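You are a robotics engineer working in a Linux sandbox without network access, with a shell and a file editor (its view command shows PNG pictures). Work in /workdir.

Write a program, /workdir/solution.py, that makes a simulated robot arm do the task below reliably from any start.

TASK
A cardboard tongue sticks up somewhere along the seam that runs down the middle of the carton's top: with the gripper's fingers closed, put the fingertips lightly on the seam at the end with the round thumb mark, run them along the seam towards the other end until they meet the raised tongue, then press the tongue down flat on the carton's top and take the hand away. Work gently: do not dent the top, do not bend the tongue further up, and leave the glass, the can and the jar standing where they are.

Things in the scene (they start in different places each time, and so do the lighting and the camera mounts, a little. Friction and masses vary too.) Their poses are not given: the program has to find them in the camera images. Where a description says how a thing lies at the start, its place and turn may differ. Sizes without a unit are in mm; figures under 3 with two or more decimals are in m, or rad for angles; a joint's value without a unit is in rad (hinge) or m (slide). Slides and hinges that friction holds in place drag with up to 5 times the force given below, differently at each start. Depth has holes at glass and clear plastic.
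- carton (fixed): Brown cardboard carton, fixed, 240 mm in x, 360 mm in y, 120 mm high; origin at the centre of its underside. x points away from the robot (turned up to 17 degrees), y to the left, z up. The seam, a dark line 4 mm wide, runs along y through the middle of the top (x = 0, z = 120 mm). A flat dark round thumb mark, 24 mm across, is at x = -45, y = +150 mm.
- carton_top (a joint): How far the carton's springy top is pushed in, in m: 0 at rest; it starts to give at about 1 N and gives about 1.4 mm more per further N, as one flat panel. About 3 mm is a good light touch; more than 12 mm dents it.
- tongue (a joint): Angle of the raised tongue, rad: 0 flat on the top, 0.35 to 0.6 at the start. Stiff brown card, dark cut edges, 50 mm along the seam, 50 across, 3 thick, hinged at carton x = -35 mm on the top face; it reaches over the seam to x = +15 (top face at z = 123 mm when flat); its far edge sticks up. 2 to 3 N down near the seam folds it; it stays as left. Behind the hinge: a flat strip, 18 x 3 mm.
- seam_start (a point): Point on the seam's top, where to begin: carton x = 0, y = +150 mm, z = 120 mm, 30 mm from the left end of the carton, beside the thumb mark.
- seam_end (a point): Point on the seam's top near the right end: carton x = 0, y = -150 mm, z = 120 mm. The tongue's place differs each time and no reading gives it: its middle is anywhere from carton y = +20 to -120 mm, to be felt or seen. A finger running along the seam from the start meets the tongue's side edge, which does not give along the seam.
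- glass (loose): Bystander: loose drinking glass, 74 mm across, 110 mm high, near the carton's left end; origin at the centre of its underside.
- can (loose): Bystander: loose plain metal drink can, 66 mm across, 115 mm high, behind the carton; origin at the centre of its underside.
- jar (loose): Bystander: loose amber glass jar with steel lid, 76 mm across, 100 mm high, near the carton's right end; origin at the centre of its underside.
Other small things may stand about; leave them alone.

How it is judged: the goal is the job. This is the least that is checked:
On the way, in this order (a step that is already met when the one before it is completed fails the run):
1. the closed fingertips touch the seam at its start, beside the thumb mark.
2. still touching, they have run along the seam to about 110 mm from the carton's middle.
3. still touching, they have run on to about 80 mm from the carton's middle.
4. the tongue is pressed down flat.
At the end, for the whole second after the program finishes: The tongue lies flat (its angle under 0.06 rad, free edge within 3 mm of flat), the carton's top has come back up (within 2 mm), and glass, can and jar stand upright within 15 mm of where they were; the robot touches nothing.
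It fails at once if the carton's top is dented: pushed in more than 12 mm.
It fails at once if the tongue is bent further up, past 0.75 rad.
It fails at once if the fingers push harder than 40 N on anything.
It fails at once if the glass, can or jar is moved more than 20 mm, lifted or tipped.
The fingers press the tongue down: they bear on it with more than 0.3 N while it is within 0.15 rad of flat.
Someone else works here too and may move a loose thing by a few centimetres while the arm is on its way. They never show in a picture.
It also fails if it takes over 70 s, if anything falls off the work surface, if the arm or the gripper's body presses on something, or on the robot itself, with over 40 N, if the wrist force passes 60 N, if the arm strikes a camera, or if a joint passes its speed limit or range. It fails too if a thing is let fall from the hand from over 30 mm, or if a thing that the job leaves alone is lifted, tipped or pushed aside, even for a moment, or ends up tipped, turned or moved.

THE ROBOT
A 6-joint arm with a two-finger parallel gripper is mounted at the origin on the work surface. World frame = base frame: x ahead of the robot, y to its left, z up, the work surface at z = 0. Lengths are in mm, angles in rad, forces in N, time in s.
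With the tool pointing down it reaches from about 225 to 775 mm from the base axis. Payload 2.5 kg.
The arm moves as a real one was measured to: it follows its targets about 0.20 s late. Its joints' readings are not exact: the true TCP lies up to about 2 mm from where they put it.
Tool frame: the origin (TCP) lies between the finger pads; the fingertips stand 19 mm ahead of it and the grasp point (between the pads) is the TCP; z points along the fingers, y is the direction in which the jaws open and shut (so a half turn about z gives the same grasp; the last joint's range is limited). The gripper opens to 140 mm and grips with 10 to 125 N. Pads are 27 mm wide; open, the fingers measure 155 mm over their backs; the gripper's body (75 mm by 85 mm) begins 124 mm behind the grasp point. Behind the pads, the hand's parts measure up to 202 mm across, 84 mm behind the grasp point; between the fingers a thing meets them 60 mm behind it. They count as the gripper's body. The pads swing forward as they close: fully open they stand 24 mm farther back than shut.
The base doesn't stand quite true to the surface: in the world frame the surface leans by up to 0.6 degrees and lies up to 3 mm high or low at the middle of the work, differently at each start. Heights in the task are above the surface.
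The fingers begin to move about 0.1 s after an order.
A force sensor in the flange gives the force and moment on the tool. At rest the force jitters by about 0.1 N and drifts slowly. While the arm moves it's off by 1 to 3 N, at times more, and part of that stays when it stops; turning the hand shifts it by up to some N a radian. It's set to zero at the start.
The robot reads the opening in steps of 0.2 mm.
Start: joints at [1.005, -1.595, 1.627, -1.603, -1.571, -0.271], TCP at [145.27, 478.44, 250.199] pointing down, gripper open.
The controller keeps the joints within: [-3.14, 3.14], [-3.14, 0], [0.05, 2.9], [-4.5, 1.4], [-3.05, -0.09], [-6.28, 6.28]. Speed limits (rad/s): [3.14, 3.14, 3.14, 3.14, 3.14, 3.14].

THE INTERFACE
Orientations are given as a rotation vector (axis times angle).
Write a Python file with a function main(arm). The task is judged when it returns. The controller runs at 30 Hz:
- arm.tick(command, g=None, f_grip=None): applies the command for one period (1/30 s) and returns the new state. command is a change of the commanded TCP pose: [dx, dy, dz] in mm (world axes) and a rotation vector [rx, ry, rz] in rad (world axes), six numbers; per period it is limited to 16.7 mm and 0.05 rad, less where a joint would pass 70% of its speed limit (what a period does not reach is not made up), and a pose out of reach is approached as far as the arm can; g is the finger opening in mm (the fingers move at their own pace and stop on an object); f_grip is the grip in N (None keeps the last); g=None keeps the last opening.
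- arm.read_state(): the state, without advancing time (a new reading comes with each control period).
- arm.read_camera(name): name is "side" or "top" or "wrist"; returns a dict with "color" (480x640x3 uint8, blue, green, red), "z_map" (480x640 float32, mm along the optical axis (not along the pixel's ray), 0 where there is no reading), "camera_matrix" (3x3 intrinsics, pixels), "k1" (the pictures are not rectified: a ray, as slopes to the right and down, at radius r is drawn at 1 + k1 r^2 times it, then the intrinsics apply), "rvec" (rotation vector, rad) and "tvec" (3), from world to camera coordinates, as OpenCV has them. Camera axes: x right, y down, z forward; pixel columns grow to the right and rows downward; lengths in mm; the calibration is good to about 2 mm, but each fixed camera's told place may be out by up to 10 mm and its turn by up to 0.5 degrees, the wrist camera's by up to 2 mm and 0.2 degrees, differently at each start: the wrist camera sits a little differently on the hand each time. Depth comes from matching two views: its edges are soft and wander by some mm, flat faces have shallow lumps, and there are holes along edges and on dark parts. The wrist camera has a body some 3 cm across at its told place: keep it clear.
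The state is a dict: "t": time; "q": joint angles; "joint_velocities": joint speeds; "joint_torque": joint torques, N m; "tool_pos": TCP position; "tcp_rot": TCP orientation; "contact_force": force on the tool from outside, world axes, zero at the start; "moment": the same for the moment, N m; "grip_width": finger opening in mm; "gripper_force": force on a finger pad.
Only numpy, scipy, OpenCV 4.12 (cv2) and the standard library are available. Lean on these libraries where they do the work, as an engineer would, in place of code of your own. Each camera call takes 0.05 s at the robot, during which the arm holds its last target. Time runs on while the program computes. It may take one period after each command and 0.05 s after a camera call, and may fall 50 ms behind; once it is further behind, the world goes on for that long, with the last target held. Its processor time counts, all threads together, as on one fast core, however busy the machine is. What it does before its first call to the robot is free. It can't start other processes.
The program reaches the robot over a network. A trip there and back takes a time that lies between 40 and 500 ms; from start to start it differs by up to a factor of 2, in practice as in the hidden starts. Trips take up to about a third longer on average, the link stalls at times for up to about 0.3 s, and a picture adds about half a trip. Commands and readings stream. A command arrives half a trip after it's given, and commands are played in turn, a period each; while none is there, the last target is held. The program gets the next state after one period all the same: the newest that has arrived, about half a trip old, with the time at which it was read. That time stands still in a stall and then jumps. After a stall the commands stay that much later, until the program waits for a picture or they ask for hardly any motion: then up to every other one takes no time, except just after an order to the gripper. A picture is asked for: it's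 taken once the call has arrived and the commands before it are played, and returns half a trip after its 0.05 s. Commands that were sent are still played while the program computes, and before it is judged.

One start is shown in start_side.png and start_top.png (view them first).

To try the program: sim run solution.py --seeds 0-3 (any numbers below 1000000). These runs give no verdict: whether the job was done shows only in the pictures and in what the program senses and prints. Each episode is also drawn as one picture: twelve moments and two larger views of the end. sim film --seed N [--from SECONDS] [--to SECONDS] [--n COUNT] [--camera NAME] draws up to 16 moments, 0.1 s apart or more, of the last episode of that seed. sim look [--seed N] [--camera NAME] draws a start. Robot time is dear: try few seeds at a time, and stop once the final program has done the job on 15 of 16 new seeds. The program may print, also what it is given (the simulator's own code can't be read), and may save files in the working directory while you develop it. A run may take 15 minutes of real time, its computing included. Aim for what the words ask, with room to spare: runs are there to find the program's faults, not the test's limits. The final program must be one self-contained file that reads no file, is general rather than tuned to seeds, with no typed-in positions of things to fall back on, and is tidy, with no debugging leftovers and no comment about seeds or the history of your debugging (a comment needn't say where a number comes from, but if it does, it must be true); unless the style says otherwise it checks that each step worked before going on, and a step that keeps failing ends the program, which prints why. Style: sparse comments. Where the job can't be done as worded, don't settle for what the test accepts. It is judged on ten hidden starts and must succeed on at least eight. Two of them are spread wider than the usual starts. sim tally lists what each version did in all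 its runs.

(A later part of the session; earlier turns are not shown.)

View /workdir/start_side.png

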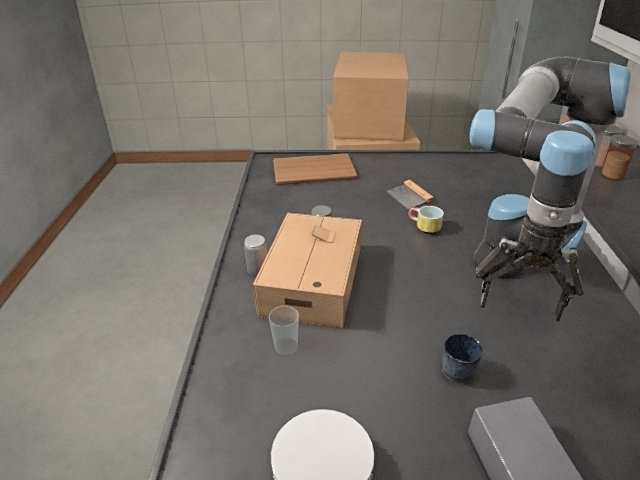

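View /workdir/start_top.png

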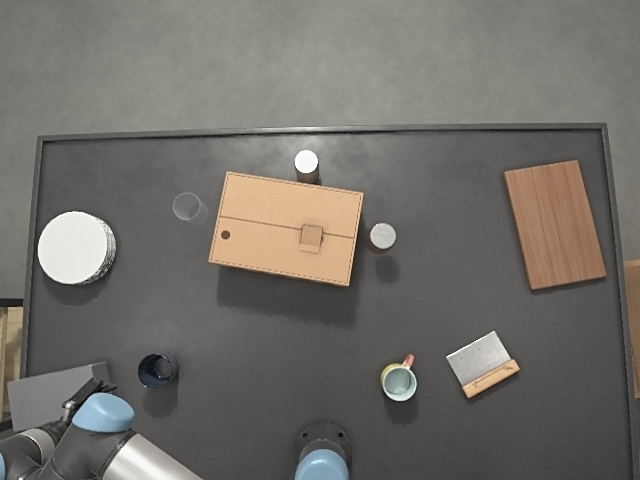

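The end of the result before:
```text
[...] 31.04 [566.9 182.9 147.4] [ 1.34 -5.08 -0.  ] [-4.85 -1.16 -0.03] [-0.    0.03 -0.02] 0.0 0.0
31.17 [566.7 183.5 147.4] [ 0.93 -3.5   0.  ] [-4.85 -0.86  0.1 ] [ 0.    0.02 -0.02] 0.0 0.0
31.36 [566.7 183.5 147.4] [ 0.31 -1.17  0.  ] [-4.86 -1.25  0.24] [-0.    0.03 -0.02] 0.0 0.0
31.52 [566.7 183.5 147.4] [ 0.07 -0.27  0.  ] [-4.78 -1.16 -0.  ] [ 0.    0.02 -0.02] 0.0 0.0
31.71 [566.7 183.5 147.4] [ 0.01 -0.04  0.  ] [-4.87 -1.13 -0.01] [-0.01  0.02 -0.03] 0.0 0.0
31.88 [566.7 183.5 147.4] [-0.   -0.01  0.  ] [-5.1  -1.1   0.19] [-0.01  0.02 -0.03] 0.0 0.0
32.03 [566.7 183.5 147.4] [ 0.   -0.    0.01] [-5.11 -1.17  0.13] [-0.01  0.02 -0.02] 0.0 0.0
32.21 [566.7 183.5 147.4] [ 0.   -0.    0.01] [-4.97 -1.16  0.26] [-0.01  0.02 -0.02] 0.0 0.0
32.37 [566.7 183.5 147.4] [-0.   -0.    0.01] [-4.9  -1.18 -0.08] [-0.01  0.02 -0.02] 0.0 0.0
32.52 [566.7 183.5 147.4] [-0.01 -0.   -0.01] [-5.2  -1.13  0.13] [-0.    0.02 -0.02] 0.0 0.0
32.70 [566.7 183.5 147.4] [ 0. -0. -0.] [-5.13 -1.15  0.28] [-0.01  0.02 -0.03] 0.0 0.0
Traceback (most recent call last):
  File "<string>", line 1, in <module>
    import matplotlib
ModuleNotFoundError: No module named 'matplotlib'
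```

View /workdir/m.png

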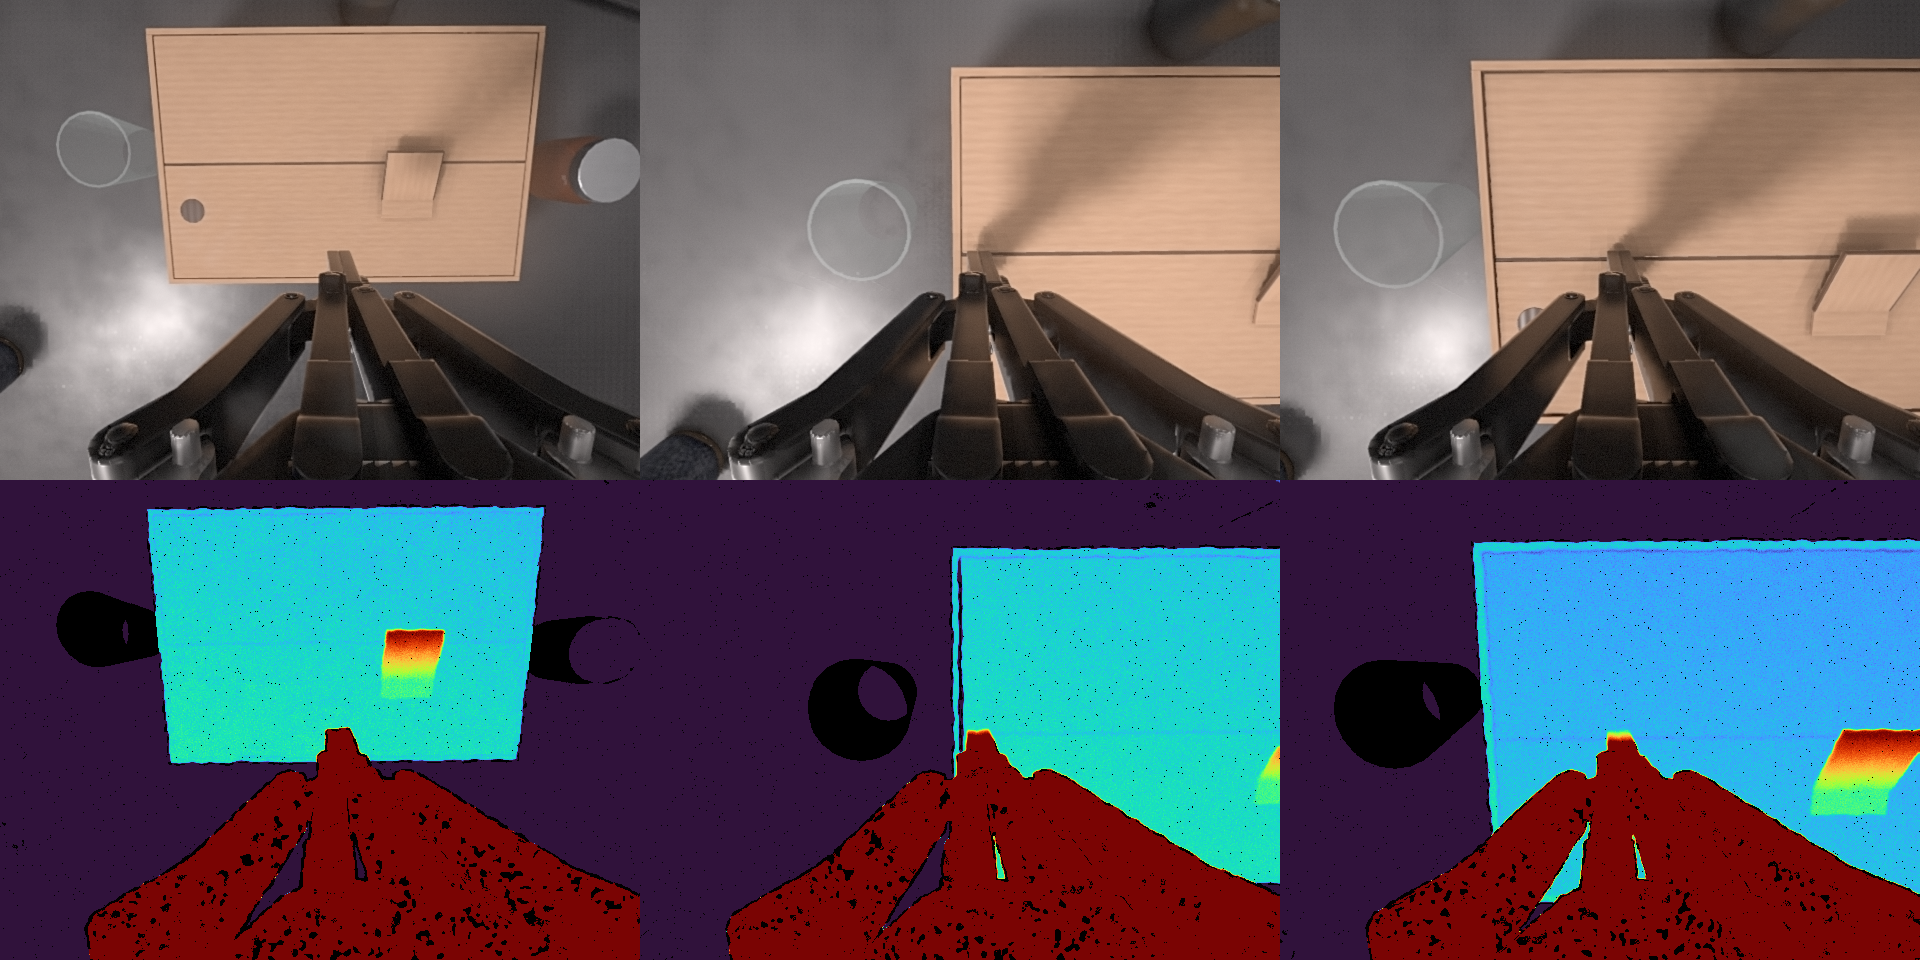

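```bash
cd /workdir; cat > solution.py <<'E'
"""Run the closed fingertips along a carton's seam to the raised tongue and press it flat."""
import cv2
import numpy as np
from scipy.spatial.transform import Rotation

RATE = 30
TIP = 19.0                      # fingertips ahead of the TCP
TIP_HALF = 7.5                  # half thickness of the closed fingertips, along the seam

# Carton coordinates here have z = 0 on the top face.
CARTON_SIZE, CARTON_HEIGHT = (240.0, 360.0), 120.0
MARK, MARK_RADIUS = (-45.0, 150.0), 12.0
START_Y = 150.0
HINGE_X, TONGUE_SIZE, CARD = -35.0, 50.0, 3.0
PRELOAD, GIVE = 1.0, 1.4        # the top gives from PRELOAD N on, GIVE mm per N

LIGHT_LOAD, MAX_LOAD = 3.0, 7.5
FLAT = 0.035
VIEW_HEIGHT = 125.0
TRIES = 3


class Failure(Exception):
    pass


class Frame:
    def __init__(self, origin, rot):
        self.origin, self.rot = np.asarray(origin, float), rot

    def world(self, p):
        return np.asarray(p, float) @ self.rot.as_matrix().T + self.origin

    def local(self, p):
        return (np.asarray(p, float) - self.origin) @ self.rot.as_matrix()

    def shifted(self, offset, yaw=0.0):
        return Frame(self.world(offset), self.rot * Rotation.from_euler("z", yaw))


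class Picture:
    def __init__(self, shot):
        self.shot = shot
        self.lens = np.asarray(shot["camera_matrix"], float), np.array([shot["k1"], 0, 0, 0.0])
        self.pose = np.asarray(shot["rvec"], float), np.asarray(shot["tvec"], float)
        depth = shot["z_map"][::2, ::2]
        v, u = np.nonzero(depth > 0)
        rays = cv2.undistortPoints(2.0 * np.c_[u, v][:, None], *self.lens)[:, 0]
        in_camera = np.c_[rays, np.ones(len(rays))] * depth[v, u, None]
        self.points = (in_camera - self.pose[1]) @ cv2.Rodrigues(self.pose[0])[0]

    def plan(self, frame, xs, ys):
        """Log brightness on the frame's z = 0 plane, indexed [x, y]."""
        x, y = np.meshgrid(xs, ys, indexing="ij")
        points = frame.world(np.c_[x.ravel(), y.ravel(), np.zeros(x.size)])
        uv = cv2.projectPoints(points, *self.pose, *self.lens)[0].reshape(*x.shape, 2)
        grey = np.float32(cv2.cvtColor(self.shot["color"], cv2.COLOR_BGR2GRAY))
        return np.log(5 + cv2.remap(grey, np.float32(uv), None, cv2.INTER_LINEAR,
                                    borderMode=cv2.BORDER_REPLICATE))


def robust_fit(x, z, bands):
    """Fit z = c[0] + x @ c[1:], dropping outliers beyond each band in turn."""
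    a = np.c_[np.ones(len(z)), x]
    residual = z - np.median(z)
    for band in bands:
        keep = abs(residual) < band
        c = np.linalg.lstsq(a[keep], z[keep], rcond=None)[0]
        residual = z - a @ c
    return c, abs(residual) < bands[-1]


def find_carton(picture):
    cell, cells = 5.0, 400
    p = picture.points
    p = p[(abs(p[:, 2] - CARTON_HEIGHT) < 28) & (np.hypot(p[:, 0], p[:, 1]) < 990)]
    ij = np.int32(p[:, :2] / cell + cells / 2)
    grid = np.zeros((cells, cells), np.uint8)
    grid[ij[:, 1], ij[:, 0]] = 1
    grid = cv2.morphologyEx(grid, cv2.MORPH_CLOSE, np.ones((3, 3), np.uint8))
    # Opening with a disc wider than the bystanders cuts them off the outline.
    grid = cv2.morphologyEx(grid, cv2.MORPH_OPEN, cv2.getStructuringElement(cv2.MORPH_ELLIPSE, (25, 25)))
    for contour in cv2.findContours(grid, cv2.RETR_EXTERNAL, cv2.CHAIN_APPROX_SIMPLE)[0]:
        centre, size, angle = cv2.minAreaRect(contour)
        if np.allclose(np.sort(size) * cell, CARTON_SIZE, atol=35):
            yaw = (angle + (90 if size[0] > size[1] else 0) + 90) % 180 - 90
            xy = (np.array(centre) + 0.5 - cells / 2) * cell
            return Frame([*xy, CARTON_HEIGHT], Rotation.from_euler("z", yaw, degrees=True))
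    raise Failure("no carton in the top view")


def fit_top(picture, frame):
    p = frame.local(picture.points)
    p = p[(abs(p) < (85, 145, 30)).all(axis=1)]
    if len(p) < 2000:
        raise Failure("the carton's top is not in view")
    (height, dx, dy), _ = robust_fit(p[:, :2], p[:, 2], (5, 2.5, 1.5))
    return Frame(frame.world([0, 0, height]), frame.rot * Rotation.from_rotvec([dy, -dx, 0]))


def fit_seam(picture, frame):
    xs, ys = np.arange(-45, 45.1, 0.5), np.arange(-145, 146, 2.0)
    plan = picture.plan(frame, xs, ys)
    ridge = cv2.GaussianBlur(plan, (1, 25), 0) - cv2.GaussianBlur(plan, (1, 7), 0)
    (offset, slope), on_line = robust_fit(ys, xs[ridge.argmax(axis=0)], (10, 4, 2, 1.2))
    if on_line.mean() < 0.4:
        raise Failure("the seam is not clear in the picture")
    return frame.shifted([offset, 0, 0], -np.arctan(slope))


def fit_mark(picture, frame):
    r = np.arange(-17, 18)
    disc = np.float32(np.hypot(*np.meshgrid(r, r)) > MARK_RADIUS)
    xs, ys = MARK[0] + np.arange(-22, 23), MARK[1] + np.arange(-57, 58)
    score = cv2.matchTemplate(picture.plan(frame, xs, ys), disc, cv2.TM_CCOEFF_NORMED)
    _, best, _, (column, _) = cv2.minMaxLoc(score)
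    if best < 0.55:
        raise Failure("the thumb mark is not clear in the picture")
    return frame.shifted([0, ys[column + r[-1]] - MARK[1], 0])


def tongue_angle(picture, frame, y):
    p = frame.local(picture.points)
    p = p[(abs(p - (HINGE_X + 20, y, 15)) < (15, 16, 25)).all(axis=1)]
    if len(p) < 60:
        raise Failure("the tongue is not in view")
    (_, slope), _ = robust_fit(p[:, 0], p[:, 2], (20, 3, 1.5))
    return np.arctan(slope)


def find_tongue(picture, frame):
    """The tongue's middle along the seam, and its angle."""
    p = frame.local(picture.points)
    p = p[(abs(p - (-8, -45, 25)) < (14, 125, 18)).all(axis=1)]
    if len(p) < 60:
        raise Failure("no raised tongue in the picture")
    p = p[abs(p[:, 1] - np.median(p[:, 1])) < 35]
    angle = tongue_angle(picture, frame, np.median(p[:, 1]))
    off_face = p[:, 2] * np.cos(angle) - (p[:, 0] - HINGE_X) * np.sin(angle)
    low, high = np.percentile(p[abs(off_face - np.median(off_face)) < 1.5, 1], (3, 97))
    if abs(high - low - TONGUE_SIZE) > 12:
        raise Failure("the raised part does not have the tongue's width")
    return (low + high) / 2, angle


class Hand:
    """Moves the closed fingertips, pointing down, in the coordinates of self.frame."""

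    def __init__(self, arm):
        self.arm = arm
        self.state = arm.read_state()
        self.target = np.array(self.state["tool_pos"], float)
        self.rot = Rotation.from_rotvec(self.state["tcp_rot"])
        self.frame = None

    @property
    def goal(self):
        return self.frame.local(self.target - (0, 0, TIP))

    @property
    def tip(self):
        return self.frame.local(np.subtract(self.state["tool_pos"], (0, 0, TIP)))

    @property
    def load(self):
        # The pads share the load, and unlike the wrist sensor they do not drift.
        return 2 * self.state["gripper_force"]

    @property
    def force(self):
        return self.frame.rot.inv().apply(self.state["contact_force"])

    def step(self, delta=(0, 0, 0), turn=(0, 0, 0)):
        delta = self.frame.rot.apply(delta)
        self.target += delta
        self.rot = Rotation.from_rotvec(turn) * self.rot
        self.state = self.arm.tick(np.r_[delta, turn], g=0)

    @staticmethod
    def ramp(seconds):
        u = np.linspace(0, 1, int(seconds * RATE) + 2)
        return np.diff(u * u * (3 - 2 * u))

    def move(self, goal, speed, rot=None):
        delta = goal - self.goal
        turn = np.zeros(3) if rot is None else (rot * self.rot.inv()).as_rotvec()
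        for share in self.ramp(max(0.3, np.linalg.norm(delta) / speed, np.linalg.norm(turn) / 0.6)):
            self.step(delta * share, turn * share)

    def settle(self):
        """Wait until the delayed readings show the arm at rest on its target."""
        seen = []
        for _ in range(4 * RATE):
            self.step()
            if not seen or self.state["t"] > seen[-1][0]:
                seen.append((self.state["t"], self.tip))
            if len(seen) > 4 and np.linalg.norm(self.tip - seen[-5][1]) < 0.15 \
                    and np.linalg.norm(self.tip - self.goal) < 1.0:
                return
        raise Failure("the arm does not reach its target")

    def creep(self, goal, lead, speed, stop):
        """Go to goal, never more than lead ahead of the last reading; True if stop() fired."""
        for _ in range(20 * RATE):
            if stop():
                return True
            rest = goal - self.goal
            distance = np.linalg.norm(rest)
            if distance < 1e-3:
                return False
            way = rest / distance
            room = lead - (self.goal - self.tip) @ way
            self.step(way * np.clip(room, 0, min(distance, speed / RATE)))
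        raise Failure("the hand is held back")

    def rise(self, height):
        x, y, z = self.goal
        if z < height:
            self.move((x, y, height), 60)

    def look(self, x, y):
        yaw = self.frame.rot.as_euler("ZYX")[0]
        self.move((x, y, VIEW_HEIGHT), 170, Rotation.from_euler("xz", [np.pi, yaw]))
        self.settle()
        return Picture(self.arm.read_camera("wrist"))


def survey(hand, attempt):
    picture = hand.look(-50 - 10 * attempt, 30 * attempt)
    if hand.state["grip_width"] > 2:
        raise Failure("the fingers did not close")
    frame = fit_mark(picture, fit_seam(picture, fit_top(picture, hand.frame)))
    tongue = find_tongue(picture, frame)
    hand.frame = frame
    return tongue


def sink(load):
    return GIVE * max(load - PRELOAD, 0)


def touch_seam(hand):
    """Rest lightly on the seam's start, and set z = 0 to where the top is felt."""
    hand.move((0, START_Y, 10), 110)
    hand.settle()
    if not hand.creep((0, START_Y, -8), 2.5, 6, lambda: hand.load > 0.6):
        raise Failure("the carton's top was not felt")
    for _ in range(4):
        hand.settle()
        error = hand.load - LIGHT_LOAD
        if abs(error) < 0.5:
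            hand.frame = hand.frame.shifted([0, 0, hand.tip[2] + sink(hand.load)])
            return
        hand.move(hand.goal + (0, 0, GIVE * error), 10)
    raise Failure("the touch does not settle at a light load")


def run_to_tongue(hand, tongue_y):
    expected = tongue_y + TONGUE_SIZE / 2 + TIP_HALF
    length = hand.goal[1] - (expected + 6)
    loads = []
    for share in hand.ramp(length / 35):
        loads.append(hand.load)
        if not 0.3 < hand.load < MAX_LOAD:
            raise Failure(f"the load on the seam went to {hand.load:.1f} N")
        hand.step((0, -length * share, 0.4 * GIVE * (hand.load - LIGHT_LOAD) / RATE))
    hand.settle()

    load, drag = hand.load, hand.force[1]
    met = hand.creep((0, expected - 8, hand.goal[2]), 1.0, 2.0,
                     lambda: hand.load > load + 2 or hand.force[1] > drag + 5)
    if not met:
        raise Failure("the tongue was not felt")
    felt = hand.tip[1]
    print(f"ran along the seam at {min(loads):.1f} to {max(loads):.1f} N; "
          f"met the tongue at y = {felt:.1f}, expected {expected:.1f}")
    return felt - TIP_HALF - TONGUE_SIZE / 2


def stroke(hand, tongue_y):
    try:
        touch_seam(hand)
        return run_to_tongue(hand, tongue_y)
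    finally:
        # Back off before rising, or friction would drag the tongue up.
        hand.move(hand.goal + (0, 7, 0), 20)
        hand.rise(45)


def free_edge(angle):
    """x and z of the tongue's upper free edge."""
    c, s = np.cos(angle), np.sin(angle)
    return HINGE_X + TONGUE_SIZE * c - CARD * s, TONGUE_SIZE * s + CARD * c


def press(hand, y, angle, depth):
    """Follow the free edge down its arc until the top under the flat tongue sinks by depth."""
    def overloaded():
        return hand.load > MAX_LOAD

    inset = 5.0
    arc = [(x - inset, y, z) for x, z in map(free_edge, np.linspace(max(angle, 0), 0, 6))]
    hand.move((arc[0][0], y, hand.goal[2]), 90)
    hand.move(np.add(arc[0], (0, 0, 5)), 60)
    for point in arc:
        if hand.creep(point, 4.0, 10, overloaded):
            break
    else:
        hand.creep(np.subtract(arc[-1], (0, 0, depth)), 2.0, 5, overloaded)
    hand.settle()
    load = hand.load
    hand.rise(30)
    return load


def flatten(hand, y, angle):
    depth = 3.5
    for _ in range(TRIES):
        load = press(hand, y, angle, depth)
        picture = hand.look(-50, y)
        angle = tongue_angle(picture, fit_top(picture, hand.frame), y)
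        print(f"pressed with {load:.1f} N; the tongue is at {angle:.3f} rad")
        if angle < FLAT:
            return
        depth = min(max(depth, sink(load)) + 2, sink(MAX_LOAD))
    raise Failure("the tongue does not stay flat")


def retry(action, tries=TRIES):
    for attempt in range(tries - 1):
        try:
            return action(attempt)
        except Failure as why:
            print(f"trying again: {why}")
    return action(tries - 1)


def main(arm):
    hand = Hand(arm)
    try:
        hand.frame = retry(lambda _: find_carton(Picture(arm.read_camera("top"))))
        seen_y, angle = retry(lambda attempt: survey(hand, attempt))
        print(f"tongue seen at y = {seen_y:.1f}, raised {angle:.2f} rad")
        felt_y = retry(lambda _: stroke(hand, seen_y), 2)
        flatten(hand, felt_y, angle)
        print("done")
    except Failure as why:
        print(f"stopped: {why}")
        if hand.frame is not None:
            hand.rise(VIEW_HEIGHT)
E
cat > logtail.py <<'E'

_main=main
def main(arm):
    import pickle,os,sys
    L=[];P=[];H=[]
    init=Hand.__init__
    def i2(s,a):init(s,a);H.append(s)
    Hand.__init__=i2
    class A:
        def read_state(s):return arm.read_state()
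        def tick(s,*a,**k):
            st=arm.tick(*a,**k);f=sys._getframe(2);h=H[0]
            L.append((f.f_code.co_name,f.f_back.f_code.co_name,h.target.copy(),st));return st
        def read_camera(s,n):
            c=arm.read_camera(n);P.append((n,c));return c
    try:_main(A())
    finally:
        f=H[0].frame
        name='/workdir/d/r%d_%d.pkl'%(f.origin[0],f.origin[1]);print(name,f.origin.round(1),f.rot.as_euler('ZYX',degrees=True).round(2))
        pickle.dump((L,P,f.origin,f.rot.as_matrix()),open(name,'wb'))
E
cat > show.py <<'E'
import pickle,sys,numpy as np
L,P,o,R=pickle.load(open(sys.argv[1],'rb'));k=int(sys.argv[2]);t0=float(sys.argv[3])
for a,b,tg,s in L[::k]:
    if s['t']>t0:print('%5.2f %-6s %-8s'%(s['t'],a,b[:8]),*['%7.2f'%v for v in np.r_[(tg-o-[0,0,19])@R,(s['tool_pos']-o-[0,0,19])@R,s['contact_force']@R,2*s['gripper_force']]])
E
cat > t.py <<'E'
from solution import *
import pickle,time
D=pickle.load(open('d/p1.pkl','rb'))
t=time.time();f=find_carton(Picture(D['top']));print(time.time()-t,f.origin,f.rot.as_euler('ZYX',degrees=True))
for n in('view','hover','touch','slid','up'):
    p=Picture(D[n]);t=time.time()
    g=fit_top(p,f)
    if n=='view':
        g=fit_mark(p,fit_seam(p,g));f=g;print(find_tongue(p,g))
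    else: g=fit_seam(p,g)
    print(n,time.time()-t,g.origin,g.rot.as_euler('ZYX',degrees=True), f.local(g.world([0,100,0])))
    q=f.local(p.points);tc=f.local(D[n]['s']['tool_pos']);q=q-tc
    for z in(-15,-5,5,15):
        m=(abs(q[:,2]-z)<3)&(abs(q[:,0])<25)&(abs(q[:,1])<25)
        if n=='view':print(z,m.sum(),np.percentile(q[m,:2],(2,50,98),axis=0).T.round(1).tolist())
E
python3 t.py
```

```text
0.10938024520874023 [610.73532104  42.05886841 120.        ] [14.03624439  0.          0.        ]
(np.float64(-60.95862564426892), np.float64(0.44322992857278326))
view 0.09091401100158691 [615.47809436  29.84779754 120.47380138] [15.30478835  0.57803932  0.13449685] [ 3.95360143e-14  1.00000000e+02 -2.72688333e-15]
-15 7 [[11.0, 12.4, 13.1], [-5.5, 1.9, 7.8]]
-5 19 [[-1.4, 12.6, 13.7], [-13.5, 1.3, 8.6]]
5 18 [[9.6, 12.6, 13.3], [-6.1, 1.4, 8.9]]
15 25 [[5.2, 12.5, 12.9], [-8.1, 1.6, 12.2]]
hover 0.059519290924072266 [615.14133656  29.75534093 120.60054712] [15.19471101  0.5679831   0.16803292] [-0.15842098 99.9997973   0.18368666]
touch 0.015450239181518555 [615.02280993  29.72895982 118.11377607] [15.155015    0.58359655  0.17980894] [-0.18525314 99.99962489 -2.28293593]
slid 0.018428325653076172 [616.2411674   30.06184586 118.31810773] [16.1917035   0.55996279  0.16297879] [-0.73368498 99.98801342 -2.11347212]
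up 0.030875444412231445 [615.21742733  29.77589281 120.71111651] [15.31454023  0.55981029  0.15023166] [-0.28988523 99.99999483  0.26186646]
```

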